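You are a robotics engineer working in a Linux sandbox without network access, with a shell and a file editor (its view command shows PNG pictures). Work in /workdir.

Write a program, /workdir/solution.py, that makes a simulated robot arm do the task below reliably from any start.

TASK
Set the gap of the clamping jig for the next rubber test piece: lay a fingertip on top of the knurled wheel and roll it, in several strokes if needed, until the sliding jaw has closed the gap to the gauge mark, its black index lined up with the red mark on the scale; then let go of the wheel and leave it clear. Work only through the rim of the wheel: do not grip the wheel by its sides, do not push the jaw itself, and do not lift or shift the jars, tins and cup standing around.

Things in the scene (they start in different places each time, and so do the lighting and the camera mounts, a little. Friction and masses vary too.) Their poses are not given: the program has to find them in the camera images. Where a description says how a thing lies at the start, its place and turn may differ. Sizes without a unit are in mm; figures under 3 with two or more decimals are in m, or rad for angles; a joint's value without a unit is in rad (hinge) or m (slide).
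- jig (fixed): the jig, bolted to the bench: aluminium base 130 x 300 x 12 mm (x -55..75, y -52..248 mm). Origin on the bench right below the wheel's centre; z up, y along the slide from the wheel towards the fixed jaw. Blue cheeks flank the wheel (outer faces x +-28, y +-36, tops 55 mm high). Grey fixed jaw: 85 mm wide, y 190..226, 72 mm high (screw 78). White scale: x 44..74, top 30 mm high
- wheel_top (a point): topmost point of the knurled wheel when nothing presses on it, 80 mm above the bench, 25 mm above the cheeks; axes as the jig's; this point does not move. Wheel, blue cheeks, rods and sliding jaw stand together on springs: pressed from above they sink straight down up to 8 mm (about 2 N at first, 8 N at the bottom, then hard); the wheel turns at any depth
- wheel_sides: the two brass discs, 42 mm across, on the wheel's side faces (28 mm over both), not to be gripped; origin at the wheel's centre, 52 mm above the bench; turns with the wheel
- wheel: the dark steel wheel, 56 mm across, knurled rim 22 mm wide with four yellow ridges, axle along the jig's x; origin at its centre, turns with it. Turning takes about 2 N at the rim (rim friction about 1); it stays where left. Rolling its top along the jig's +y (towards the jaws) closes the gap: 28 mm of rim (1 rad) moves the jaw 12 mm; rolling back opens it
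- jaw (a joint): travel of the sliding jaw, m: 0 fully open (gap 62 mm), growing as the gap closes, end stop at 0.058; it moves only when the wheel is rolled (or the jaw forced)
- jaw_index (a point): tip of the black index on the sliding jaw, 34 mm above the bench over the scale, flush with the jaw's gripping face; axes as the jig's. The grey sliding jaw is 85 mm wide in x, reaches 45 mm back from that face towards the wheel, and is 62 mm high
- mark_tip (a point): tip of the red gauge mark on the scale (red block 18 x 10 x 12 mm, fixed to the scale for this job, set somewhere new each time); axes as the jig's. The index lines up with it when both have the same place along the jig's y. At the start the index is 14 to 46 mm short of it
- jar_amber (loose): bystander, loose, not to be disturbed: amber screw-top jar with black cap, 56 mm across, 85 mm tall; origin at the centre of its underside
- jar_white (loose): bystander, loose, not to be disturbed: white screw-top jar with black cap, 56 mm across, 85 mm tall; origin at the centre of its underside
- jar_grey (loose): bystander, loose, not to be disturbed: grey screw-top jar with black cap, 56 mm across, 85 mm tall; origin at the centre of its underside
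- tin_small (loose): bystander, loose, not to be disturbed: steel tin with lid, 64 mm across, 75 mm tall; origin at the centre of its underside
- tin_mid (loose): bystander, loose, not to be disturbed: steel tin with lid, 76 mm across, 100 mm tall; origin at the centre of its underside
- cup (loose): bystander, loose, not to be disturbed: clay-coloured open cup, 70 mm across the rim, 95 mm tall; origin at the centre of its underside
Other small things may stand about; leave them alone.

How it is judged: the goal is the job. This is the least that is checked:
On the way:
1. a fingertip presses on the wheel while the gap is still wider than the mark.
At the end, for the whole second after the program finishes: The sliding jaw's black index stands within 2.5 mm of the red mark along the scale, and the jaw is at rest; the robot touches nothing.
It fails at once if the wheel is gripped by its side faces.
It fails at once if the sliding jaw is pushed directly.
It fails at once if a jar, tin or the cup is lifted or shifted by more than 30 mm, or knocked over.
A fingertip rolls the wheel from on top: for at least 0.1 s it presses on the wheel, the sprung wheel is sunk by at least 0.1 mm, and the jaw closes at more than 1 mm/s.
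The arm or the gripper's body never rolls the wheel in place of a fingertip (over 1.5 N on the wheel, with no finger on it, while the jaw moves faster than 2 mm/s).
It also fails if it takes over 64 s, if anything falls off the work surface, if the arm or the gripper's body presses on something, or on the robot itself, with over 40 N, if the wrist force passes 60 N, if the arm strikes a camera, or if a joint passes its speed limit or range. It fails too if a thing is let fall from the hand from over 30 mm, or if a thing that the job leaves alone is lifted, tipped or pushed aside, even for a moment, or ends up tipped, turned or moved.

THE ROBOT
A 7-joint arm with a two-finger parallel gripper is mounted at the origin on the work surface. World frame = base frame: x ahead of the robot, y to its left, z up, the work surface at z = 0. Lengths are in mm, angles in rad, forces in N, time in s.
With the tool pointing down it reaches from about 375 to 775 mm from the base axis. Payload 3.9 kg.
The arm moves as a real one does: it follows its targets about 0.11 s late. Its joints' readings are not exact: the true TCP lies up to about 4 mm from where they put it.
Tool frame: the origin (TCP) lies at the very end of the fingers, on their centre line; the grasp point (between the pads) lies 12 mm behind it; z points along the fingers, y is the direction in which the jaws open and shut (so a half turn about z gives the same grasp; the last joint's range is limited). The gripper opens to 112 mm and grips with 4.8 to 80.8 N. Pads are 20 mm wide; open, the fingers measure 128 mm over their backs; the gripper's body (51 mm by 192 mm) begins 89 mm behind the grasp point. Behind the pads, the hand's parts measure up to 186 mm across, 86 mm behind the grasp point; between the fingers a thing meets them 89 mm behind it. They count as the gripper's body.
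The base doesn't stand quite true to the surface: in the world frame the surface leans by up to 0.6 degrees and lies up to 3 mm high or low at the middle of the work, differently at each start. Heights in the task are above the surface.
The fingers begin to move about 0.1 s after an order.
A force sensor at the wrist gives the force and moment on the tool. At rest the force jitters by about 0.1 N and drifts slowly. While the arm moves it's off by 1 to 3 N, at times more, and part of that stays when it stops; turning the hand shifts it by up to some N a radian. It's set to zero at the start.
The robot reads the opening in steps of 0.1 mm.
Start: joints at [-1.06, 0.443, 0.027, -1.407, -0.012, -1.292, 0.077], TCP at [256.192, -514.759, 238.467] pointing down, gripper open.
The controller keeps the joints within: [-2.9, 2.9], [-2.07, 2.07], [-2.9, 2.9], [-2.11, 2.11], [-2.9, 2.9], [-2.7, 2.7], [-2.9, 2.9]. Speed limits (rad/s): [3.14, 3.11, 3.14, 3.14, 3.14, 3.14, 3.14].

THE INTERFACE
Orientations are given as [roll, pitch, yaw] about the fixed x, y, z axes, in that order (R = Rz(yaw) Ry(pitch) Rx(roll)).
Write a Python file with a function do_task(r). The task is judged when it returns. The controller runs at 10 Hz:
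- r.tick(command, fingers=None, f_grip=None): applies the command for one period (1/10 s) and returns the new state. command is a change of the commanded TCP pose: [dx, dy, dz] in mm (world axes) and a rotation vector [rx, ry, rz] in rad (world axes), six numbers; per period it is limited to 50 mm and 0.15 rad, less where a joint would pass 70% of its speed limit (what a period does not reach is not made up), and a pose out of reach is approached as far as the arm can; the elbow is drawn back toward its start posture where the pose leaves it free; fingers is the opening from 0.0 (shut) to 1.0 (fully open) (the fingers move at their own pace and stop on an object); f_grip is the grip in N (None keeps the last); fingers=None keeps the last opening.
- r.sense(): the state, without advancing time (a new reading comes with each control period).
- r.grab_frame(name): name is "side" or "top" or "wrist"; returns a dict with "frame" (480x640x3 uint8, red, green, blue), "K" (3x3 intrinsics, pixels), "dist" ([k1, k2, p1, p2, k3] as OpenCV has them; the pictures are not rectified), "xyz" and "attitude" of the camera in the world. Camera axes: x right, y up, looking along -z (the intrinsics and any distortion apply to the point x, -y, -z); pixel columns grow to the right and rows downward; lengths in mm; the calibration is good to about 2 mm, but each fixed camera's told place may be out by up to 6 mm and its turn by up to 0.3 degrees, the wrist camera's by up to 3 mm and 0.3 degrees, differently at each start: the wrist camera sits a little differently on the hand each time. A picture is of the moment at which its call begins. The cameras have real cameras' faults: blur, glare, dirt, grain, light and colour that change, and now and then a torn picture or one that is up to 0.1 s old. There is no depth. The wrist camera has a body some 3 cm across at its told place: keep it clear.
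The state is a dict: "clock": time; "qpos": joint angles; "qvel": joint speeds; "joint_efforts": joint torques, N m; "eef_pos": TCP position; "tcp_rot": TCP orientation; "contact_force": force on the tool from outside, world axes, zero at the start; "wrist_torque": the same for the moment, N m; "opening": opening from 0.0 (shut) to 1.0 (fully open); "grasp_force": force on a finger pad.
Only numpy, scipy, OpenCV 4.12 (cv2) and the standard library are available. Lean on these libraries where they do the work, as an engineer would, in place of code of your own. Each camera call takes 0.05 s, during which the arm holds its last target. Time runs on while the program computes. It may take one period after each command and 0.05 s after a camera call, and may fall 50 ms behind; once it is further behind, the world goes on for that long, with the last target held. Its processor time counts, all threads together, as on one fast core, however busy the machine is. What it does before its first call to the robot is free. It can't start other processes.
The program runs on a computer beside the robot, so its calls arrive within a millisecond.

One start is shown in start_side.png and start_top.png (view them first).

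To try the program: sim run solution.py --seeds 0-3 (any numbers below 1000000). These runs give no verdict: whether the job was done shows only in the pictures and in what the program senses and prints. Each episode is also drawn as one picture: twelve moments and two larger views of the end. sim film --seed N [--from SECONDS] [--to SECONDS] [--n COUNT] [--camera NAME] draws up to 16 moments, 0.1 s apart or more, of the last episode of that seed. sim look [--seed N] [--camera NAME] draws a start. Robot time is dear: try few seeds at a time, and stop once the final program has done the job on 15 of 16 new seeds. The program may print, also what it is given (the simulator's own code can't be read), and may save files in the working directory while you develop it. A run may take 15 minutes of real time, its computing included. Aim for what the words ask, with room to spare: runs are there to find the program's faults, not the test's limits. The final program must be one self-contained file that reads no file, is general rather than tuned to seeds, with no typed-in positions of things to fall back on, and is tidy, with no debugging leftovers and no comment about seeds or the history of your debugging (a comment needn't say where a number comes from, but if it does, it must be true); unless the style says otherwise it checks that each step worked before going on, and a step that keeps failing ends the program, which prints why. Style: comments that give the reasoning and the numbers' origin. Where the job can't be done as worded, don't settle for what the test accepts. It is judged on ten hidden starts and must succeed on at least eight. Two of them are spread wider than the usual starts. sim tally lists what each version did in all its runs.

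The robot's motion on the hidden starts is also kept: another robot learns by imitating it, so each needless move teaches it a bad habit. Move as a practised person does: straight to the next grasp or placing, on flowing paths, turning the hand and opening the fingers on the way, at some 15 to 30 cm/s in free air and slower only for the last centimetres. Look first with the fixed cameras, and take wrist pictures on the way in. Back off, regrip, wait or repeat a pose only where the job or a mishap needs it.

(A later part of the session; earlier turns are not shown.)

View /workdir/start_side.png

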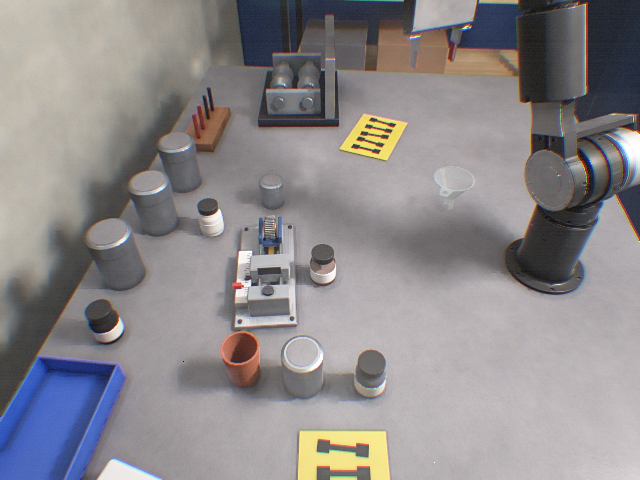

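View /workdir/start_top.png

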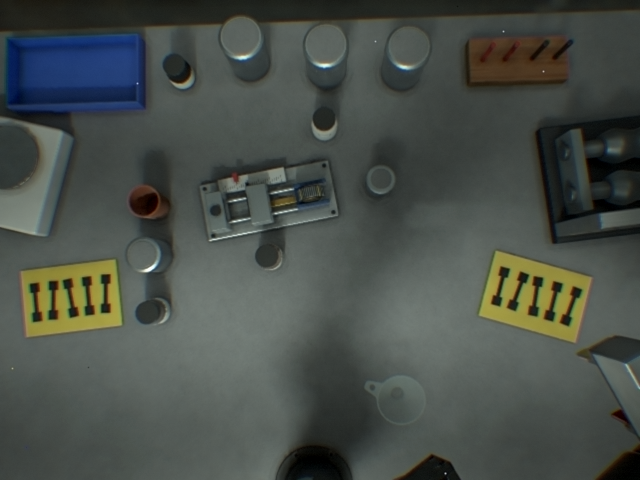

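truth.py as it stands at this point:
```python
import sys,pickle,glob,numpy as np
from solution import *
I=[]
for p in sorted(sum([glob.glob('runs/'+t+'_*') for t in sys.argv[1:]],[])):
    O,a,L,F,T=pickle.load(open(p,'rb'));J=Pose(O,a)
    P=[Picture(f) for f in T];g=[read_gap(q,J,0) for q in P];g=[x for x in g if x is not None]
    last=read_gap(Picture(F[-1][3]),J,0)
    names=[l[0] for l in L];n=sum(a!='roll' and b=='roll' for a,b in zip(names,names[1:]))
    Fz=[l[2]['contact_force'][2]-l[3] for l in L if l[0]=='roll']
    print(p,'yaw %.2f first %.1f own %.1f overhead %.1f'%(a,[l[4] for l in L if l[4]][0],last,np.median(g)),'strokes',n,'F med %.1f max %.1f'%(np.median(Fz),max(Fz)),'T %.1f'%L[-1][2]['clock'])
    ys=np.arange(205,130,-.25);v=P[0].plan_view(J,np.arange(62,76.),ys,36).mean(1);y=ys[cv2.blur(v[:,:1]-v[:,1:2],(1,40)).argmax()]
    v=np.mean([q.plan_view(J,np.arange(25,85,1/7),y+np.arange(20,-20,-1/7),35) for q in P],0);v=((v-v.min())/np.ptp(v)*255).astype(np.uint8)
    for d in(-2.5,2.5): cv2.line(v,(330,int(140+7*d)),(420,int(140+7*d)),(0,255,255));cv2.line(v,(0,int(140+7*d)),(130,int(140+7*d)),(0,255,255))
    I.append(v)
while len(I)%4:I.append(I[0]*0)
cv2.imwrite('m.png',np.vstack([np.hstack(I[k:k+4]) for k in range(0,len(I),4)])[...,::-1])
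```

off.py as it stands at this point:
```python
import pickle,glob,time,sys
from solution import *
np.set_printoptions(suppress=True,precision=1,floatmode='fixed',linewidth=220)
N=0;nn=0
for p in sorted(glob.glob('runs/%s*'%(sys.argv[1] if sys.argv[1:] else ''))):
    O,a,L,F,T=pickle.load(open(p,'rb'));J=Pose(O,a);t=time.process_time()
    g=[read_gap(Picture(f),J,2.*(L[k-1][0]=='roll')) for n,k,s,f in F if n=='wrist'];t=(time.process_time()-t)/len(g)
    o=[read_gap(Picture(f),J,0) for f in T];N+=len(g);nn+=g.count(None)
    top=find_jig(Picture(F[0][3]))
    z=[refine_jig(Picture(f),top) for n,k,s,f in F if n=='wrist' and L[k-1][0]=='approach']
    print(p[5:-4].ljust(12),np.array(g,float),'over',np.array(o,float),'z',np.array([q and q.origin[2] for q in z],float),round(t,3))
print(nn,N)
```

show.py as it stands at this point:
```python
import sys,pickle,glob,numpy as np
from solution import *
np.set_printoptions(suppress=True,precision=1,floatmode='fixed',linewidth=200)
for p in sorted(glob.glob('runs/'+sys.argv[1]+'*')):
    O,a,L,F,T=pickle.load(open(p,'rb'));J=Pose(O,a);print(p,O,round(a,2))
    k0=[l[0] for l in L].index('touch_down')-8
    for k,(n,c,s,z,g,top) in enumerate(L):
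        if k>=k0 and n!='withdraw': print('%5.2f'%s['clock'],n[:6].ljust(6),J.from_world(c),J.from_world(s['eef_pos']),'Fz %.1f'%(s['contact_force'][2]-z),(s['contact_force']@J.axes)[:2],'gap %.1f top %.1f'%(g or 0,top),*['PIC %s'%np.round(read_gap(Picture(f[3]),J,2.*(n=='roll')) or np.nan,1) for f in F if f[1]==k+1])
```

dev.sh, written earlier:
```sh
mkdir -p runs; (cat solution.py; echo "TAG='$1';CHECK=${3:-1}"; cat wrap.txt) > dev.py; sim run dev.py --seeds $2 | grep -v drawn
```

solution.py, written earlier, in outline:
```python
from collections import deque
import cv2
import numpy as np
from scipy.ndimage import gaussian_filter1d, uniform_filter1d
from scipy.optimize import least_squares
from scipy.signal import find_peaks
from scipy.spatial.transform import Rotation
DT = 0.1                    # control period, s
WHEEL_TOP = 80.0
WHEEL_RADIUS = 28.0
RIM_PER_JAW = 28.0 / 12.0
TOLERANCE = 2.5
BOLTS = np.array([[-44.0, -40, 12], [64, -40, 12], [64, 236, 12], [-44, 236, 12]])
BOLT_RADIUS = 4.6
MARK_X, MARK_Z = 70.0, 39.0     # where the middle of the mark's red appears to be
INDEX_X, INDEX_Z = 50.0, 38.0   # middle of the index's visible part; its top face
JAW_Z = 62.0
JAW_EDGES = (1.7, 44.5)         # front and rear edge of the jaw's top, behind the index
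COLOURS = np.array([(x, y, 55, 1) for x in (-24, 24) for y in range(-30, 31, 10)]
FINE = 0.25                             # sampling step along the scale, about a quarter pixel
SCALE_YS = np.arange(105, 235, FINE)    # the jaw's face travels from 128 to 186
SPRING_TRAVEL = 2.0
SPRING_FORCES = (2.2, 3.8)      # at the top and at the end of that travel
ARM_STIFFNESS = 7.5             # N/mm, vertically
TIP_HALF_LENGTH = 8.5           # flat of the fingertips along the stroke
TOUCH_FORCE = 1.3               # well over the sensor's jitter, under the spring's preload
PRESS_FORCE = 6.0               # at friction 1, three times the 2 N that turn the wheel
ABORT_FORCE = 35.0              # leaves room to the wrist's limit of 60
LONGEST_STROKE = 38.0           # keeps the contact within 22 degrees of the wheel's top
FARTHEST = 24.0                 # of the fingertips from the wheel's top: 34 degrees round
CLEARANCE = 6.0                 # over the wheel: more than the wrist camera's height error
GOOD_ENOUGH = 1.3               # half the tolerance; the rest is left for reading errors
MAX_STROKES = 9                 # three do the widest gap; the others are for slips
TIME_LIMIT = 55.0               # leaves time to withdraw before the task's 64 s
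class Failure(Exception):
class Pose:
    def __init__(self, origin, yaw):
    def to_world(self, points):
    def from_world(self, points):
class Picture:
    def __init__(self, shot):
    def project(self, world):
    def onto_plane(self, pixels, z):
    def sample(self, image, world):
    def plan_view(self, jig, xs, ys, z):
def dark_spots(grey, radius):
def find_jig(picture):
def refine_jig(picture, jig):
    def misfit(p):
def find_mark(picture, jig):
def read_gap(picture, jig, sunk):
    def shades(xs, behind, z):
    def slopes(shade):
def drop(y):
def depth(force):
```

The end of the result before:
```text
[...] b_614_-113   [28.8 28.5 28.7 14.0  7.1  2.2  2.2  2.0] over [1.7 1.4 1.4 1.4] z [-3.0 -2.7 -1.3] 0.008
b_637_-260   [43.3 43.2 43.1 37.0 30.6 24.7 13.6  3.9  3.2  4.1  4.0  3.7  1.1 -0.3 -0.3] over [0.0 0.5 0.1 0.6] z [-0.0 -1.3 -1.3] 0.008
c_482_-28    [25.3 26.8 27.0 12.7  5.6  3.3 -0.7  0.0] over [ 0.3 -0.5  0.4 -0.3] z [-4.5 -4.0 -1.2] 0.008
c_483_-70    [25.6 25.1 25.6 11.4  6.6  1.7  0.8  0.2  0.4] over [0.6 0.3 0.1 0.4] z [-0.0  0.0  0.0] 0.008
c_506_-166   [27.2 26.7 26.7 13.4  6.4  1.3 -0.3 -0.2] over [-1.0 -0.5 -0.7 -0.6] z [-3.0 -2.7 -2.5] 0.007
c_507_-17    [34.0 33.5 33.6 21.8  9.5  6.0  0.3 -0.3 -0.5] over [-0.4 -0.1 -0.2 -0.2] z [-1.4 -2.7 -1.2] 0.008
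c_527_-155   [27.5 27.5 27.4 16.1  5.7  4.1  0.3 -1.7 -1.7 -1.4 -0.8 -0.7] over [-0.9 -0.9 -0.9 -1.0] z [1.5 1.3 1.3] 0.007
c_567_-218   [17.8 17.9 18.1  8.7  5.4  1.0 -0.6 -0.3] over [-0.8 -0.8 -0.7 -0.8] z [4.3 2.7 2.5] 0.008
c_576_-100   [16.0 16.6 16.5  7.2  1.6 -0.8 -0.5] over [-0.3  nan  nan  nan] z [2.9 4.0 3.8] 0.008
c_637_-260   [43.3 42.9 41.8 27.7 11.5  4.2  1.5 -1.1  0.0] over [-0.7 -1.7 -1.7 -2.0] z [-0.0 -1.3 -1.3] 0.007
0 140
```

```bash
cd /workdir; cat > stress.py <<'E'
import pickle,glob
from solution import *
rng=np.random.default_rng(0)
D={'noise6':lambda x:x+rng.normal(0,6,x.shape),'blur1.2':lambda x:cv2.GaussianBlur(x,(0,0),1.2)+rng.normal(0,1.5,x.shape),'dim':lambda x:x*.3+rng.normal(0,1.5,x.shape),'haze':lambda x:x*.4+150+rng.normal(0,1.5,x.shape),'bright':lambda x:x*1.9}
for name,d in D.items():
    E=[];B=[];Tp=[]
    deg=lambda f:Picture(dict(f,frame=d(f['frame'].astype(np.float32)).clip(0,255).round().astype(np.uint8)))
    for p in sorted(glob.glob('runs/[bcd]*')):
        O,a,L,F,T=pickle.load(open(p,'rb'));J=Pose(O,a);top=find_jig(Picture(F[0][3]));t=find_jig(deg(F[0][3]));Tp.append(np.nan if t is None else np.linalg.norm(t.origin-top.origin))
        for n,k,s,f in F[1:]:
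            g0=read_gap(Picture(f),J,0);g=read_gap(deg(f),J,0);E.append(np.nan if g is None or g0 is None else g-g0)
            if L[k-1][0]=='approach': q=refine_jig(deg(f),top);B.append(np.nan if q is None else np.linalg.norm((q.origin-O)[:2]))
    for l,x in(('gap',E),('bolts',B),('top',Tp)):x=np.array(x);print(name.ljust(8),l.ljust(6),'none %d/%d'%(np.isnan(x).sum(),len(x)),'rms %.2f max %.1f  >1.5: %d'%(np.sqrt(np.nanmean(x**2)),np.nanmax(abs(x)),(abs(x)>1.5).sum()))
E
python3 stress.py; bash dev.sh d 21-28 | grep -v -e printed -e ' T '; python3 truth.py d; python3 off.py d
```

```text
noise6   gap    none 1/111 rms 0.38 max 2.3  >1.5: 2
noise6   bolts  none 0/36 rms 0.45 max 0.9  >1.5: 0
noise6   top    none 0/12 rms 1.19 max 2.5  >1.5: 4
blur1.2  gap    none 2/111 rms 0.40 max 1.7  >1.5: 2
blur1.2  bolts  none 0/36 rms 0.49 max 0.8  >1.5: 0
blur1.2  top    none 0/12 rms 1.05 max 2.5  >1.5: 2
dim      gap    none 0/111 rms 0.26 max 1.5  >1.5: 1
dim      bolts  none 1/36 rms 0.41 max 0.7  >1.5: 0
dim      top    none 0/12 rms 0.76 max 1.8  >1.5: 2
haze     gap    none 0/111 rms 0.30 max 1.7  >1.5: 1
haze     bolts  none 0/36 rms 0.39 max 0.9  >1.5: 0
haze     top    none 0/12 rms 0.23 max 0.8  >1.5: 0
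bright   gap    none 1/111 rms 0.27 max 1.5  >1.5: 1
bright   bolts  none 5/36 rms 0.74 max 1.8  >1.5: 3
bright   top    none 0/12 rms 0.88 max 1.8  >1.5: 1
seed 21: ran (12.57 s, 0.07 s of it while the program computed)
  peaks (forces smoothed over 0.04 s; joint_speed as a share of its limit): {'wrist_N': 10.58, 'joint_speed': 0.23}
    Done: the index reads -0.6 mm from the mark.
seed 22: ran (12.07 s, 0.07 s of it while the program computed)
  peaks (forces smoothed over 0.04 s; joint_speed as a share of its limit): {'wrist_N': 17.13, 'joint_speed': 0.28}
    Done: the index reads -0.0 mm from the mark.
seed 23: ran (12.67 s, 0.07 s of it while the program computed)
  peaks (forces smoothed over 0.04 s; joint_speed as a share of its limit): {'wrist_N': 13.38, 'joint_speed': 0.29}
    Done: the index reads -0.3 mm from the mark.
seed 24: ran (12.21 s, 0.06 s of it while the program computed)
  peaks (forces smoothed over 0.04 s; joint_speed as a share of its limit): {'wrist_N': 19.81, 'joint_speed': 0.27}
    Done: the index reads +1.1 mm from the mark.
seed 25: ran (10.12 s, 0.07 s of it while the program computed)
  peaks (forces smoothed over 0.04 s; joint_speed as a share of its limit): {'wrist_N': 19.32, 'joint_speed': 0.33}
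    Done: the index reads -1.0 mm from the mark.
seed 26: ran (12.36 s, 0.06 s of it while the program computed)
  peaks (forces smoothed over 0.04 s; joint_speed as a share of its limit): {'wrist_N': 16.79, 'joint_speed': 0.31}
    Done: the index reads +0.6 mm from the mark.
seed 27: ran (12.26 s, 0.06 s of it while the program computed)
  peaks (forces smoothed over 0.04 s; joint_speed as a share of its limit): {'wrist_N': 11.23, 'joint_speed': 0.27}
    Done: the index reads +0.4 mm from the mark.
seed 28: ran (10.02 s, 0.07 s of it while the program computed)
  peaks (forces smoothed over 0.04 s; joint_speed as a share of its limit): {'wrist_N': 9.89, 'joint_speed': 0.23}
    Done: the index reads -0.4 mm from the mark.
8 run
runs/d_453_-99.pkl yaw -0.35 first 39.4 own 0.4 overhead 0.6 strokes 3 F med 5.9 max 11.9 T 10.2
runs/d_462_8.pkl yaw -0.42 first 19.3 own 0.4 overhead -0.6 strokes 2 F med 3.5 max 8.7 T 7.5
runs/d_502_-84.pkl yaw -0.17 first 42.0 own -0.4 overhead -0.5 strokes 3 F med 3.4 max 10.8 T 9.8
runs/d_533_-19.pkl yaw -0.37 first 41.9 own 0.6 overhead 0.5 strokes 3 F med 5.2 max 8.2 T 10.1
runs/d_554_-125.pkl yaw 0.14 first 38.9 own 0.2 overhead -0.7 strokes 3 F med 5.8 max 18.1 T 9.6
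runs/d_567_-316.pkl yaw -0.11 first 27.3 own 1.0 overhead 0.5 strokes 2 F med 9.5 max 18.2 T 7.6
runs/d_568_-133.pkl yaw 0.01 first 36.1 own -1.1 overhead -0.2 strokes 3 F med 3.4 max 18.0 T 9.7
runs/d_589_-219.pkl yaw 0.18 first 35.1 own -0.7 overhead 0.5 strokes 3 F med 9.7 max 14.8 T 9.8
d_453_-99    [39.3 38.9 38.9 24.0 10.2  5.3  2.4  0.3  0.4] over [0.9 0.6 0.6 0.6] z [8.5 7.8 7.5] 0.01
d_462_8      [19.6 19.5 19.4  9.6  7.0  1.8  0.5  0.4] over [ nan  nan  nan -0.6] z [4.4 2.7 5.0] 0.008
d_502_-84    [42.0 41.6 41.7 27.1  9.6  5.9  1.3 -0.5 -0.4] over [-0.5 -0.5 -0.5 -0.5] z [-1.4 -1.3  0.0] 0.01
d_533_-19    [41.6 40.7 40.8 27.6 10.7  5.5  2.2  0.5  0.6] over [0.6 0.5 0.5 0.6] z [-0.0 -0.3  1.3] 0.008
d_554_-125   [38.8 38.4 38.0 25.0 10.2  6.8  2.1 -0.2  0.2] over [-0.6 -0.7 -0.7 -0.6] z [-2.9 -2.7 -2.5] 0.01
d_567_-316   [27.4 27.3 27.4 11.5  6.0  2.2  1.1  1.0] over [0.5 0.6 0.5 0.8] z [-1.5  0.0  0.0] 0.008
d_568_-133   [36.2 35.6  nan 25.7 26.0  9.8  6.4  1.5 -1.0 -1.1] over [-0.6 -0.4  0.0 -0.1] z [-1.4 -1.3 -1.3] 0.008
d_589_-219   [35.1 34.9 34.8 20.3 10.1  5.2  1.5 -0.6 -0.7] over [0.5 0.5 0.5 0.5] z [-2.0 -2.7 -2.5] 0.008
1 71
```

```bash
cd /workdir; for t in "over 4 29" "under -2.2 30"; do set -- $t; (cat solution.py; echo "TAG='$1';CHECK=1"; cat wrap.txt; cat <<E
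_roll=Job.roll;_rg=read_gap
def roll(self,length,last):
    global read_gap
    if last and not hasattr(self,'once'):
        self.once=1;read_gap=lambda *a:(lambda g:None if g is None else g+$2)(_rg(*a))
    y=_roll(self,length,last);read_gap=_rg;return y
Job.roll=roll
E
) > dev.py; sim run dev.py --seeds $3 | grep -v drawn; done; python3 truth.py over under; python3 show.py over | tail -22|cut -c1-120;python3 show.py under | tail -18|cut -c1-120; cat solution.py
```

```text
seed 29: ran (9.91 s, 0.06 s of it while the program computed)
  peaks (forces smoothed over 0.04 s; joint_speed as a share of its limit): {'wrist_N': 11.9, 'joint_speed': 0.29}
  printed:
    Done: the index reads +0.5 mm from the mark.
    T 7.4
1 run
seed 30: ran (13.95 s)
  peaks (forces smoothed over 0.04 s; joint_speed as a share of its limit): {'wrist_N': 18.42, 'joint_speed': 0.3}
  printed:
    Done: the index reads +0.5 mm from the mark.
    T 11.3
1 run
runs/over_472_-83.pkl yaw -0.21 first 25.7 own -0.6 overhead -0.7 strokes 2 F med 3.7 max 10.3 T 7.4
runs/under_427_-27.pkl yaw 0.08 first 40.4 own -0.5 overhead -0.3 strokes 4 F med 3.2 max 18.2 T 11.3
 4.36 lift   [-0.0 17.5 79.3] [ 0.1 17.3 76.7] Fz 3.1 [-13.3  -7.1] gap 25.2 top 79.0
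 4.46 lift   [-0.0 17.5 83.3] [ 1.8 18.6 78.1] Fz -0.4 [-10.2  -6.3] gap 25.2 top 79.0
 4.56 lift   [-0.0 17.5 87.3] [ 0.9 18.2 80.4] Fz -0.7 [-10.2  -6.7] gap 25.2 top 79.0 PIC 11.6
 4.71 swing_ [-0.0  8.0 86.8] [ 0.7 16.7 85.7] Fz -0.2 [-9.6 -6.7] gap 11.6 top 79.0
 4.81 swing_ [ 0.0 -1.5 85.9] [ 0.4 11.2 86.4] Fz 0.3 [-10.3  -5.7] gap 11.6 top 79.0
 4.91 swing_ [ 0.0 -8.1 84.5] [-0.2  1.0 86.6] Fz 0.3 [-10.1  -6.6] gap 11.6 top 79.0
 5.01 swing_ [  0.0 -11.6  81.8] [-0.8 -7.2 86.7] Fz 0.1 [-10.8  -6.8] gap 11.6 top 79.0
 5.11 touch_ [  0.0 -11.6  80.6] [  0.6 -11.2  85.9] Fz -0.1 [-10.2  -6.6] gap 11.6 top 79.0
 5.21 touch_ [  0.0 -11.6  79.4] [  0.7 -13.3  83.7] Fz 0.1 [-10.0  -6.1] gap 11.6 top 79.0
 5.31 touch_ [  0.0 -11.6  78.2] [  0.4 -14.6  81.4] Fz -0.6 [-10.4  -6.4] gap 11.6 top 79.0
 5.41 touch_ [  0.0 -11.6  77.0] [  0.2 -14.1  79.5] Fz -0.1 [-10.0  -6.1] gap 11.6 top 79.0
 5.51 touch_ [  0.0 -11.6  75.8] [  0.0 -13.3  77.9] Fz 3.1 [-9.9 -7.7] gap 11.6 top 79.0
 5.61 roll   [ 0.0 -7.6 76.9] [  0.1 -12.8  77.1] Fz 2.3 [-10.1  -9.6] gap 11.6 top 78.9
 5.71 roll   [-0.0 -3.6 76.5] [ 0.1 -9.0 77.4] Fz 2.8 [-12.3  -8.4] gap 11.6 top 78.9
 5.81 roll   [-0.0  0.4 75.9] [ 0.1 -4.1 77.3] Fz 3.1 [-11.0  -8.1] gap 11.6 top 78.9
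 5.91 roll   [ 0.0  4.4 75.4] [ 0.1  0.3 76.8] Fz 3.7 [-10.6  -7.9] gap 11.6 top 78.9 PIC 8.1
 6.06 roll   [-0.0  8.1 75.2] [ 0.1  4.6 76.6] Fz 10.0 [-12.6  -8.9] gap 11.6 top 78.9
 6.16 roll   [-0.0 11.2 75.5] [ 0.1  7.5 76.6] Fz 9.9 [-12.7  -9.1] gap 11.6 top 78.9
 6.26 roll   [ 0.0 13.6 75.6] [ 0.2 10.6 76.6] Fz 8.6 [-13.1  -9.2] gap 11.6 top 78.9 PIC nan
 6.41 lift   [-0.0 15.2 79.6] [ 0.3 14.0 76.7] Fz 2.1 [-12.7  -8.1] gap 11.6 top 78.9
 6.51 lift   [-0.0 15.2 83.6] [ 0.5 15.3 77.9] Fz 1.7 [-11.0  -7.7] gap 11.6 top 78.9
 6.61 lift   [-0.0 15.2 87.6] [ 0.1 15.8 80.5] Fz -0.9 [-10.4  -5.9] gap 11.6 top 78.9 PIC -0.4 PIC -0.6
 8.70 lift   [ 0.0 10.5 84.2] [ 1.1  9.1 78.6] Fz 2.3 [ 1.5 -5.8] gap 12.4 top 80.6
 8.80 lift   [ 0.0 10.5 88.2] [-0.7 10.4 81.0] Fz -0.1 [ 1.3 -4.0] gap 12.4 top 80.6
 8.90 lift   [ 0.0 10.5 92.2] [-3.2 10.9 85.3] Fz -1.0 [ 1.4 -4.0] gap 12.4 top 80.6 PIC 2.3 PIC 2.7
 9.10 swing_ [ 0.0  5.0 88.5] [-0.6 10.3 91.7] Fz -0.4 [ 1.4 -3.7] gap 2.5 top 80.6
 9.20 swing_ [ 0.0  0.7 86.4] [-0.6  7.9 91.6] Fz 0.5 [ 1.1 -3.7] gap 2.5 top 80.6
 9.30 swing_ [-0.0 -0.9 83.6] [ 0.3  3.0 89.6] Fz -0.1 [ 1.2 -3.9] gap 2.5 top 80.6
 9.40 touch_ [-0.0 -0.9 82.4] [ 0.8  0.2 86.5] Fz -0.4 [ 1.4 -3.8] gap 2.5 top 80.6
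 9.50 touch_ [-0.0 -0.9 81.2] [ 1.2 -0.7 84.3] Fz 0.0 [ 1.2 -4.2] gap 2.5 top 80.6
 9.60 touch_ [-0.0 -0.9 80.0] [ 1.7 -1.0 82.9] Fz 0.2 [ 1.5 -3.6] gap 2.5 top 80.6
 9.70 touch_ [-0.0 -0.9 78.8] [ 2.2 -1.4 81.8] Fz 0.5 [ 1.1 -3.8] gap 2.5 top 80.6
 9.80 touch_ [-0.0 -0.9 77.6] [ 2.0 -1.7 80.3] Fz 3.3 [ 2.3 -3.4] gap 2.5 top 80.6
 9.90 roll   [ 0.0  1.3 79.4] [ 1.9 -1.8 79.4] Fz 2.7 [ 3.8 -2.2] gap 2.5 top 80.9
10.00 roll   [-0.0  3.6 78.9] [ 1.8 -1.4 79.5] Fz 3.2 [ 3.8 -5.8] gap 2.5 top 80.9
10.10 roll   [-0.0  5.8 78.4] [ 1.0  0.7 79.1] Fz 2.7 [ 3.7 -5.5] gap 2.5 top 80.9
10.20 roll   [ 0.0  7.5 77.8] [ 0.5  3.7 78.7] Fz 3.8 [ 4.3 -5.6] gap 2.5 top 80.9
10.30 lift   [ 0.0  6.8 81.8] [ 0.3  5.8 78.6] Fz 3.3 [ 3.7 -5.2] gap 2.5 top 80.9
10.40 lift   [ 0.0  6.8 85.8] [-1.4  6.2 79.3] Fz 2.0 [ 4.0 -4.5] gap 2.5 top 80.9
10.50 lift   [ 0.0  6.8 89.8] [-4.9  6.8 82.6] Fz -0.1 [ 0.4 -4.0] gap 2.5 top 80.9 PIC -0.6 PIC -2.1 PIC -0.5
"""Close the jig's gap to the red mark by rolling the wheel with the shut fingertips.

1. The top camera finds the jig by its four corner bolts.
2. The hand swings in with the wrist camera on the jaw's side of the fingers, so that it
   sees wheel, index and mark at once. Pictures on the way in refine the jig's place.
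3. The fingertips roll the wheel in equal strokes. The wrist force keeps the pressure
   light, and the wrist camera reads what is left to go.
4. The hand rises, and checks index against mark as it leaves.

Lengths are in mm, forces in N. Points are in the jig's frame unless called world.
"""
from collections import deque

import cv2
import numpy as np
from scipy.ndimage import gaussian_filter1d, uniform_filter1d
from scipy.optimize import least_squares
from scipy.signal import find_peaks
from scipy.spatial.transform import Rotation

DT = 0.1                    # control period, s

# From the task's description.
WHEEL_TOP = 80.0
WHEEL_RADIUS = 28.0
RIM_PER_JAW = 28.0 / 12.0
TOLERANCE = 2.5

# Measured in camera pictures. The black bolts stand 108 x 276 apart, centred on the base.
BOLTS = np.array([[-44.0, -40, 12], [64, -40, 12], [64, 236, 12], [-44, 236, 12]])
BOLT_RADIUS = 4.6
MARK_X, MARK_Z = 70.0, 39.0     # where the middle of the mark's red appears to be
INDEX_X, INDEX_Z = 50.0, 38.0   # middle of the index's visible part; its top face
JAW_Z = 62.0
JAW_EDGES = (1.7, 44.5)         # front and rear edge of the jaw's top, behind the index
# Points with their colour: +1 blue (cheeks), -1 yellow (lead screw), 0 grey (base, scale).
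COLOURS = np.array([(x, y, 55, 1) for x in (-24, 24) for y in range(-30, 31, 10)]
                   + [(0, y, 34, -1) for y in range(44, 80, 5)]
                   + [(x, y, z, 0) for x, z in ((-45, 12), (60, 25))
                      for y in range(-20, 121, 20)], float)

FINE = 0.25                             # sampling step along the scale, about a quarter pixel
SCALE_YS = np.arange(105, 235, FINE)    # the jaw's face travels from 128 to 186

# Measured by pressing on the wheel. It meets a hard stop after 2 mm, not the 8 described;
# beyond that only the arm gives. Hence the strokes are force-controlled.
SPRING_TRAVEL = 2.0
SPRING_FORCES = (2.2, 3.8)      # at the top and at the end of that travel
ARM_STIFFNESS = 7.5             # N/mm, vertically
TIP_HALF_LENGTH = 8.5           # flat of the fingertips along the stroke

TOUCH_FORCE = 1.3               # well over the sensor's jitter, under the spring's preload
PRESS_FORCE = 6.0               # at friction 1, three times the 2 N that turn the wheel
ABORT_FORCE = 35.0              # leaves room to the wrist's limit of 60
LONGEST_STROKE = 38.0           # keeps the contact within 22 degrees of the wheel's top
FARTHEST = 24.0                 # of the fingertips from the wheel's top: 34 degrees round
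CLEARANCE = 6.0                 # over the wheel: more than the wrist camera's height error
GOOD_ENOUGH = 1.3               # half the tolerance; the rest is left for reading errors
MAX_STROKES = 9                 # three do the widest gap; the others are for slips
TIME_LIMIT = 55.0               # leaves time to withdraw before the task's 64 s


class Failure(Exception):
    """A step that cannot be made to work; the text says why."""


# ------------------------------------------------------------------------- geometry

class Pose:
    """The jig's frame in the world."""

    def __init__(self, origin, yaw):
        self.origin, self.yaw = np.asarray(origin, float), yaw
        self.axes = Rotation.from_euler("z", yaw).as_matrix()

    def to_world(self, points):
        return self.origin + np.asarray(points, float) @ self.axes.T

    def from_world(self, points):
        return (points - self.origin) @ self.axes


class Picture:
    """One camera frame, undistorted, with its projection."""

    def __init__(self, shot):
        self.K, self.place = np.asarray(shot["K"], float), np.asarray(shot["xyz"], float)
        frame = shot["frame"]
        if np.any(shot["dist"]):
            frame = cv2.undistort(frame, self.K, np.asarray(shot["dist"], float))
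        self.rgb = frame.astype(np.float32)
        # The told axes have y up and look along -z; OpenCV's are flipped in both.
        self.axes = Rotation.from_euler("xyz", shot["attitude"]).as_matrix() * [1, -1, -1]

    def project(self, world):
        rays = (world - self.place) @ self.axes @ self.K.T
        return rays[..., :2] / rays[..., 2:]

    def onto_plane(self, pixels, z):
        rays = np.c_[pixels, np.ones(len(pixels))] @ np.linalg.inv(self.K).T @ self.axes.T
        return self.place + rays * (z - self.place[2]) / rays[:, 2:]

    def sample(self, image, world):
        """Values of an image of this frame's size at a grid or a list of world points."""
        pixels = self.project(world).astype(np.float32)
        values = cv2.remap(image, pixels.reshape(len(pixels), -1, 2), None, cv2.INTER_LINEAR,
                           borderMode=cv2.BORDER_REPLICATE)
        return values.reshape(pixels.shape[:-1] + image.shape[2:])

    def plan_view(self, jig, xs, ys, z):
        """The jig's plane at height z as if seen from above: rows are ys, columns xs."""
        x, y = np.meshgrid(xs, ys)
        return self.sample(self.rgb, jig.to_world(np.dstack([x, y, np.full(x.shape, z)])))


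# --------------------------------------------------------------------------- vision
# The light ranges from near black to washed out, so nothing here uses a fixed grey
# level or colour: only correlations, and levels taken from the picture itself.

def dark_spots(grey, radius):
    """Correlation of each pixel's surroundings with a dark disc of this radius (pixels)."""
    n = int(round(1.9 * radius))
    disc = np.clip((np.hypot(*np.mgrid[-n:n + 1, -n:n + 1]) - radius) / 2 + 0.5, 0, 1)
    return np.pad(cv2.matchTemplate(grey, disc.astype(np.float32), cv2.TM_CCOEFF_NORMED), n)


def find_jig(picture):
    """The jig's pose from a top picture, or None.

    Any two dark spots a long side apart may be bolts. The pose they imply must put a
    third bolt on a spot, and blue and yellow in their places, which also tells the ends apart.
    """
    grey = cv2.GaussianBlur(picture.rgb.mean(2), (0, 0), 0.6)
    blueness = picture.rgb[..., 2] - picture.rgb[..., :2].mean(2)
    spots = dark_spots(grey, BOLT_RADIUS * picture.K[0, 0] / picture.place[2])
    rows, cols = np.nonzero((spots == cv2.dilate(spots, np.ones((5, 5)))) & (spots > 0.5))
    strongest = np.argsort(-spots[rows, cols])[:300]
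    points = picture.onto_plane(np.c_[cols, rows][strongest], BOLTS[0, 2])
    spots = cv2.dilate(spots, np.ones((3, 3)))      # forgives a pixel in the implied places
    apart = np.linalg.norm(points[:, None] - points, axis=2)

    best, best_score = None, 0.0
    for i, j in zip(*np.nonzero(abs(apart - (BOLTS[2, 1] - BOLTS[1, 1])) < 6)):
        along = points[j] - points[i]
        turn = Pose(np.zeros(3), np.arctan2(-along[0], along[1]))
        for side in (BOLTS[[0, 3]], BOLTS[[1, 2]]):
            jig = Pose(points[[i, j]].mean(0) - turn.to_world(side.mean(0)), turn.yaw)
            bolts = picture.sample(spots, jig.to_world(BOLTS))
            if np.sort(bolts)[1] < 0.45:
                continue
            seen = picture.sample(blueness, jig.to_world(COLOURS[:, :3]))
            colour = np.corrcoef(seen, COLOURS[:, 3])[0, 1] if seen.std() > 0 else 0.0
            if colour > 0.7 and colour + bolts.mean() > best_score:     # the jig gives over 0.9
                best, best_score = jig, colour + bolts.mean()
    return best


def refine_jig(picture, jig):
    """The jig's pose from the bolts in a wrist picture, or None.

    The told wrist camera carries the same joint errors as the told TCP, so they cancel
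    in this pose. The fourth bolt is hidden behind the fixed jaw.
    """
    step = 0.5
    offsets = np.arange(-32, 32.1, step)    # top camera's error (about 15) plus a bolt's surround
    maps = [dark_spots(picture.plan_view(jig, x + offsets, y + offsets, z).mean(2),
                       BOLT_RADIUS / step) for x, y, z in BOLTS[:3]]
    # First the shift that suits all bolts, to within 5 mm as the height is not yet known.
    slack = int(5 / step)
    window = np.ones((2 * slack + 1,) * 2)
    votes = sum(np.maximum(cv2.dilate(m, window), 0) ** 2 for m in maps)
    shift = np.argwhere(votes == votes.max()).mean(0).round().astype(int)
    near = np.zeros(votes.shape, np.uint8)
    near[tuple(shift)] = 1
    near = cv2.dilate(near, window, iterations=2)

    model, pixels = [], []
    for bolt, spots in zip(BOLTS, maps):
        _, score, _, (col, row) = cv2.minMaxLoc(spots, near)
        pixel = picture.project(jig.to_world(bolt + [offsets[col], offsets[row], 0]))
        if score > 0.55 and np.all((pixel > 8) & (pixel < np.array(picture.rgb.shape[1::-1]) - 8)):
            model.append(bolt)
            pixels.append(pixel)
    if len(model) < 2:
        return None

    def misfit(p):
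        # The yaw known so far is good to about 0.01 rad, which counts as one pixel here.
        seen = picture.project(Pose(p[:3], p[3]).to_world(model)) - pixels
        return np.append(seen.ravel(), (p[3] - jig.yaw) / 0.01)

    fit = least_squares(misfit, [*jig.origin, jig.yaw])
    if abs(fit.fun).max() > 1.5 or abs(fit.x[2]) > 14:     # bench and joints explain less
        return None
    return Pose(fit.x[:3], fit.x[3])


def find_mark(picture, jig):
    """The red mark's (x, y) in a wrist picture, or None."""
    xs = np.arange(MARK_X - 16, MARK_X + 16, FINE)
    view = picture.plan_view(jig, xs, SCALE_YS, MARK_Z)
    red = view[..., 0] - view[..., 1:].mean(2)
    red = cv2.GaussianBlur(red - np.median(red), (0, 0), 0.75 / FINE)
    _, peak, _, (col, row) = cv2.minMaxLoc(cv2.blur(red, (int(14 / FINE), int(8 / FINE))))
    _, labels = cv2.connectedComponents((red > 0.5 * peak).astype(np.uint8))
    rows, cols = np.nonzero(labels == labels[row, col])
    if not 110 < len(rows) * FINE ** 2 < 330:       # the block's top is 18 x 10
        return None
    return xs[cols].mean(), SCALE_YS[rows].mean()


def read_gap(picture, jig, sunk):
    """How far the index is short of the mark in a wrist picture, or None.

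    Both come from the one picture, so errors of the camera's place all but cancel.
    sunk is how far the jaw, and the index with it, is pressed down. A tick or a shadow
    can merge with the index, so the two long edges of the jaw's top have a vote too.
    """
    mark = find_mark(picture, jig)
    if mark is None:
        return None

    def shades(xs, behind, z):
        """Log brightness this far behind each possible place of the jaw's face."""
        # Only 7 mm of the index show beside the jaw, so x is set by the mark just found.
        view = picture.plan_view(jig, xs + mark[0] - MARK_X, SCALE_YS - behind, z - sunk)
        return gaussian_filter1d(np.log(view.mean(2) + 8), 2, axis=1)

    def slopes(shade):
        return gaussian_filter1d(shade, 0.7 / FINE, axis=0, order=1)

    index = shades(INDEX_X + np.arange(-1.5, 2.1, 0.5), 0.0, INDEX_Z).mean(1)
    corners = np.r_[-39:-28.0, 29:40.0]             # clear of the jaw's pad and its shadow
    front = abs(slopes(shades(corners, JAW_EDGES[0], JAW_Z))).mean(1)
    rear = abs(slopes(shades(np.arange(-38, 39.0), JAW_EDGES[1], JAW_Z))).mean(1)

    # Roughly, the face is where the index's strip is dark for 6 mm behind it (ticks are
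    # 1 mm thick) and the jaw's top is plain for 36 mm ahead of its rear edge.
    dark = np.interp(SCALE_YS - 4.5, SCALE_YS, uniform_filter1d(index, int(6 / FINE)))
    busy = np.interp(SCALE_YS + 20.5, SCALE_YS, uniform_filter1d(rear, int(36 / FINE)))
    possible = (SCALE_YS > 115) & (SCALE_YS < 195)
    rough = SCALE_YS[possible][np.argmin((dark + 0.3 * np.log(busy + 1e-5))[possible])]

    # Going outwards from the jaw, the first clear edge is its own; later ones lie beyond it.
    votes = []
    for slope, outwards, share in ((slopes(index), 1, 0.5), (front, 1, 0.35), (rear, -1, 0.3)):
        near = np.flatnonzero(abs(SCALE_YS - rough) < 4.5)[::outwards]
        peaks, _ = find_peaks(slope[near], height=share * slope[near].max())
        votes.extend(SCALE_YS[near[peaks[:1]]])
    if len(votes) < 2 or np.diff(np.sort(votes)).min() > 1.5:
        return None
    return mark[1] - np.median(votes)


# --------------------------------------------------------------------------- motion

def drop(y):
    """How much lower than on the wheel's top the fingertips touch it when centred on y."""
    overhang = np.clip(abs(y) - TIP_HALF_LENGTH, 0, 0.7 * WHEEL_RADIUS)
    return WHEEL_RADIUS - np.sqrt(WHEEL_RADIUS ** 2 - overhang ** 2)


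def depth(force):
    """How far wheel and arm together give under this pressing force."""
    first, last = SPRING_FORCES
    return np.interp(force, [first, last], [0, SPRING_TRAVEL]) + max(force - last, 0) / ARM_STIFFNESS


def bezier(corners, u):
    """Points of the cubic curve with these four control points."""
    u = np.asarray(u, float)[..., None]
    a, b, c, d = np.asarray(corners, float)
    return (1 - u) ** 3 * a + 3 * u * (1 - u) * ((1 - u) * b + u * c) + u ** 3 * d


def paced(corners, cruise, first, last):
    """One point per period along a cubic curve: speeding up from first, easing off to last."""
    curve = bezier(corners, np.linspace(0, 1, 200))
    along = np.r_[0, np.cumsum(np.linalg.norm(np.diff(curve, axis=0), axis=1))]
    done, speed, stations = 0.0, first, []
    while done < along[-1]:
        # 500 mm/s^2 is gentle on the arm; braking with the distance left makes the end slow.
        speed = min(speed + 500 * DT, cruise, last + 3.0 * (along[-1] - done))
        done += speed * DT
        stations.append(done)
    stations = np.array(stations) * along[-1] / done
    return np.stack([np.interp(stations, along, c) for c in curve.T], axis=1)


def plan_stroke(gap):
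    """The next of the fewest strokes that close this gap: start, signed length, whether last."""
    rim = abs(gap) * RIM_PER_JAW
    count = int(np.ceil(rim / LONGEST_STROKE))
    # Early strokes take 3 mm over their share, lest a shortfall cost a further stroke.
    length = rim if count <= 1 else min(rim / count + 3.0, LONGEST_STROKE)
    way = 1.0 if gap >= 0 else -1.0
    # Centred on the wheel's top; the arm overshoots by about 2 mm when it swings back.
    return way * min(2.0 - length / 2, 0.0), way * length, count <= 1


class Job:
    def __init__(self, robot):
        self.robot = robot
        self.state = robot.sense()
        self.target = np.array(self.state["eef_pos"], float)        # commanded TCP, world
        self.attitude = Rotation.from_euler("xyz", self.state["tcp_rot"])
        self.jig = None
        self.heights_seen = []
        self.gap = None             # index short of mark, as last read
        self.top = WHEEL_TOP        # TCP height at which the wheel's top is felt
        self.recent_forces = deque(maxlen=7)
        self.force_zero = 0.0

    # ---- the arm

    def command(self, world, attitude=None):
        attitude = self.attitude if attitude is None else attitude
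        turn = (attitude * self.attitude.inv()).as_rotvec()
        self.state = self.robot.tick([*(world - self.target), *turn], fingers=0.0, f_grip=40.0)
        self.target, self.attitude = np.array(world), attitude
        self.recent_forces.append(self.state["contact_force"][2])

    def move(self, point):
        self.command(self.jig.to_world(point))

    @property
    def aim(self):
        return self.jig.from_world(self.target)

    @property
    def tip(self):
        return self.jig.from_world(self.state["eef_pos"])

    @property
    def force(self):
        return self.state["contact_force"][2] - self.force_zero

    def wrist_picture(self):
        picture = Picture(self.robot.grab_frame("wrist"))
        self.state = self.robot.sense()
        return picture

    # ---- the steps

    def locate(self):
        for _ in range(5):          # a picture may be torn or dazzled
            self.jig = find_jig(Picture(self.robot.grab_frame("top")))
            if self.jig is not None:
                return
        raise Failure("the jig is not to be found in the top camera's pictures")

    def hand_turn(self):
        """The turn about the vertical that lays the tool's x (the camera's side) along the slide."""
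        # With the tool down, the last joint moves by the base's turn less the hand's.
        base_turn = (np.arctan2(self.jig.origin[1], self.jig.origin[0])
                     - np.arctan2(self.target[1], self.target[0]))
        unturned = self.state["qpos"][6] + base_turn
        wanted = self.jig.yaw + np.pi / 2 - self.state["tcp_rot"][2]
        last_joint = (unturned - wanted + np.pi) % (2 * np.pi) - np.pi
        return unturned - np.clip(last_joint, -2.75, 2.75)          # its range is 2.9

    def over_stroke_start(self):
        y = -LONGEST_STROKE / 2 if self.gap is None else plan_stroke(self.gap)[0]
        return np.array([0, y, self.top - drop(y) + CLEARANCE])

    def look_on_the_way(self):
        """Update jig and gap from one wrist picture; tells whether both were seen."""
        picture = self.wrist_picture()
        jig = refine_jig(picture, self.jig)
        if jig is None:
            return False
        gap = read_gap(picture, jig, 0.0)
        # On the way down an old picture makes the jig seem too low, so keep its greatest height.
        self.heights_seen.append(jig.origin[2])
        self.jig = Pose([*jig.origin[:2], max(self.heights_seen)], jig.yaw)
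        if gap is not None:
            self.gap = gap
        return gap is not None

    def approach(self):
        """One sweep to just over the wheel, turning the hand and shutting the fingers on the way."""
        start, yaw, turn = self.target, self.state["tcp_rot"][2], self.hand_turn()
        end = self.jig.to_world(self.over_stroke_start())
        # Coming in from above keeps the fingers high over the jars and tins (100 mm at most).
        corners = [start, start + (end - start) * [0.35, 0.35, 0], end + [0, 0, 130], end]
        # The hand turns at an even rate with soft ends, and is done before the last looks.
        # If that is more than the 0.15 rad a period allows, the whole sweep is slowed.
        for cruise in range(280, 0, -10):
            path = paced(corners, cruise, 0.0, 25.0)
            ticks = np.arange(1, len(path) + 1)
            rate = np.clip(np.minimum(ticks, len(path) - 4 - ticks) / 4, 0, 1)
            if abs(turn) / rate.sum() < 0.14:
                break
        yaws = yaw + turn * np.cumsum(rate) / rate.sum()

        # A picture may be 0.1 s old, so the later, slower ones overrule the earlier.
        looks, seen, shift = [40.0, 18.0, 5.0], False, np.zeros(3)
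        for point, yaw in zip(path, yaws):
            shift += 0.4 * (self.jig.to_world(self.over_stroke_start()) - end - shift)
            self.command(point + shift, Rotation.from_euler("xyz", [np.pi, 0, yaw]))
            if looks and np.linalg.norm(point - end) < looks[0]:
                looks.pop(0)
                seen = self.look_on_the_way() or seen
        for _ in range(8):
            if seen:
                return
            self.move(self.aim)
            seen = self.look_on_the_way()
        raise Failure("the wrist camera cannot make out the jig's bolts, index and mark")

    def touch_down(self, y):
        """Lower the fingertips at y until the wheel is felt, and note its height."""
        while True:
            # The sensor's zero wanders as the arm moves: take it from the last moments in the air.
            self.force_zero = np.median(self.recent_forces)
            x_now, y_now, z = self.aim
            above = z - (self.top - drop(y))
            if above < -12:
                raise Failure("the fingertips do not meet the wheel where it was seen")
            # The arm runs on for some 0.2 s: at 12 mm/s the spring's travel takes up most of that.
            self.move([0.4 * x_now, y + 0.4 * (y_now - y), z - max(12 * DT, 0.4 * above)])
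            if self.force > TOUCH_FORCE:
                break
        # The touch came at some time in the last period, on average half a step higher.
        self.top = self.tip[2] + drop(self.tip[1]) + 6 * DT

    def too_deep(self):
        """By how much the fingertips press deeper than they should."""
        by_force = depth(self.force) - depth(PRESS_FORCE)
        if self.force > SPRING_FORCES[1]:
            return by_force
        # Off the stop the force changes too little to tell the depth; the height tells more.
        by_height = self.top - drop(self.tip[1]) - self.tip[2] - depth(PRESS_FORCE)
        return np.clip(by_height, -2.5, max(by_force, -1.2))

    def roll(self, length, last):
        """Roll the wheel by this much rim or, in the last stroke, until the index is on the mark.

        The rim does not slip, so the fingertips' travel counts down the gap. Returns the
        place along the slide where the fingertips will come to rest.
        """
        way = np.sign(length)
        aim_y, y, pace = self.aim[1], self.tip[1], 0.0      # pace: travel in the last period
        end, ends_seen = y + length, []
        looks = [15.0, 6.0] if last and abs(length) > 8 else []     # at this much rim to go
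        # In trial strokes the hand dipped on setting off, most of all (1 to 2 mm) when it
        # moved towards the robot's base. Starting a little high softens that.
        inward = -way * self.jig.axes[:, 1] @ self.jig.origin / np.linalg.norm(self.jig.origin)
        trim = 0.4 + np.clip(2.5 * inward, 0.0, 1.2)

        for _ in range(50):
            to_go = way * (np.clip(end, -FARTHEST, FARTHEST) - y)
            if to_go < way * pace + 0.3:        # the arm runs on for about a period
                return y + pace
            speed = min(40.0, 8.0 + 2.5 * to_go) if last else 40.0
            aim_y = np.clip(aim_y + way * speed * DT, y - 12, y + 12)
            # The height follows the rim where the fingertips will be: under load they
            # trail the aim by some 3 mm. The force corrects it, with a gain low enough
            # for the arm's delay.
            ahead = y + way * max(way * (aim_y - y) - 3.0, 0.0)
            self.move([0, aim_y, self.top - drop(ahead) - depth(PRESS_FORCE) + trim])
            if self.force > ABORT_FORCE:
                raise Failure("the wheel pushes back with %.0f N" % self.force)
            pace, y = self.tip[1] - y, self.tip[1]
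            trim += 0.45 * self.too_deep()

            if looks and way * (end - y) < looks[0]:
                looks.pop(0)
                sunk = min(depth(self.force), SPRING_TRAVEL)
                gap = read_gap(self.wrist_picture(), self.jig, sunk)
                if gap is not None and abs(y + gap * RIM_PER_JAW - end) < 12:   # else misread
                    ends_seen.append(y + gap * RIM_PER_JAW)
                    end = np.mean(ends_seen)
                y = self.tip[1]
        raise Failure("the wheel does not turn")

    def lift(self, y):
        """Rise straight off the wheel at y, where the fingertips rest, so that they do not drag it."""
        for _ in range(10):
            self.move([0, y, min(self.aim[2] + 4.0, self.top + 2 * CLEARANCE)])
            if self.tip[2] > self.top - drop(y) + 1.5:
                return
        raise Failure("the fingertips do not come off the wheel")

    def measure(self, expected):
        """Read the gap. It takes two readings that agree, or one that is mid-job and as expected."""
        readings = []
        for _ in range(10):
            gap = read_gap(self.wrist_picture(), self.jig, 0.0)
            if gap is None:
                continue
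            readings.append(gap)
            close = [g for g in readings if abs(g - gap) < 1.0]
            if len(close) >= 2 or (abs(gap - expected) < 3.0 and abs(gap) > TOLERANCE):
                self.gap = np.mean(close)
                return
        raise Failure("index and mark cannot be read in the wrist camera's pictures")

    def swing_back(self):
        """A low arc over the wheel to the next stroke's start."""
        start, end = self.aim, self.over_stroke_start()
        high = self.top + CLEARANCE + 2.0
        # The arm trails by some mm and the wheel's height is now known, so the arc may end lower.
        corners = [start, [*start[:2], high], [*end[:2], high], end - [0, 0, CLEARANCE / 2]]
        for point in paced(corners, 150.0, 50.0, 40.0):
            self.move(point)

    def withdraw(self):
        start = self.aim
        for point in paced([start + [0, 0, h] for h in (0, 15, 30, 45)], 150.0, 30.0, 20.0):
            self.move(point)

    def set_gap(self):
        for _ in range(MAX_STROKES):
            if self.state["clock"] > TIME_LIMIT:
                break
            start, length, last = plan_stroke(self.gap)
            self.touch_down(start)
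            self.lift(self.roll(length, last))
            self.measure(self.gap - length / RIM_PER_JAW)
            if abs(self.gap) < GOOD_ENOUGH:
                return
            self.swing_back()
        raise Failure("out of strokes or time with the index %.1f mm short of the mark" % self.gap)


def do_task(r):
    job = Job(r)
    try:
        job.locate()
        job.approach()
        job.set_gap()
        print("Done: the index reads %+.1f mm from the mark." % -job.gap)
    except Failure as why:
        print("Stopped:", why)
    if job.jig is not None:
        job.withdraw()
```

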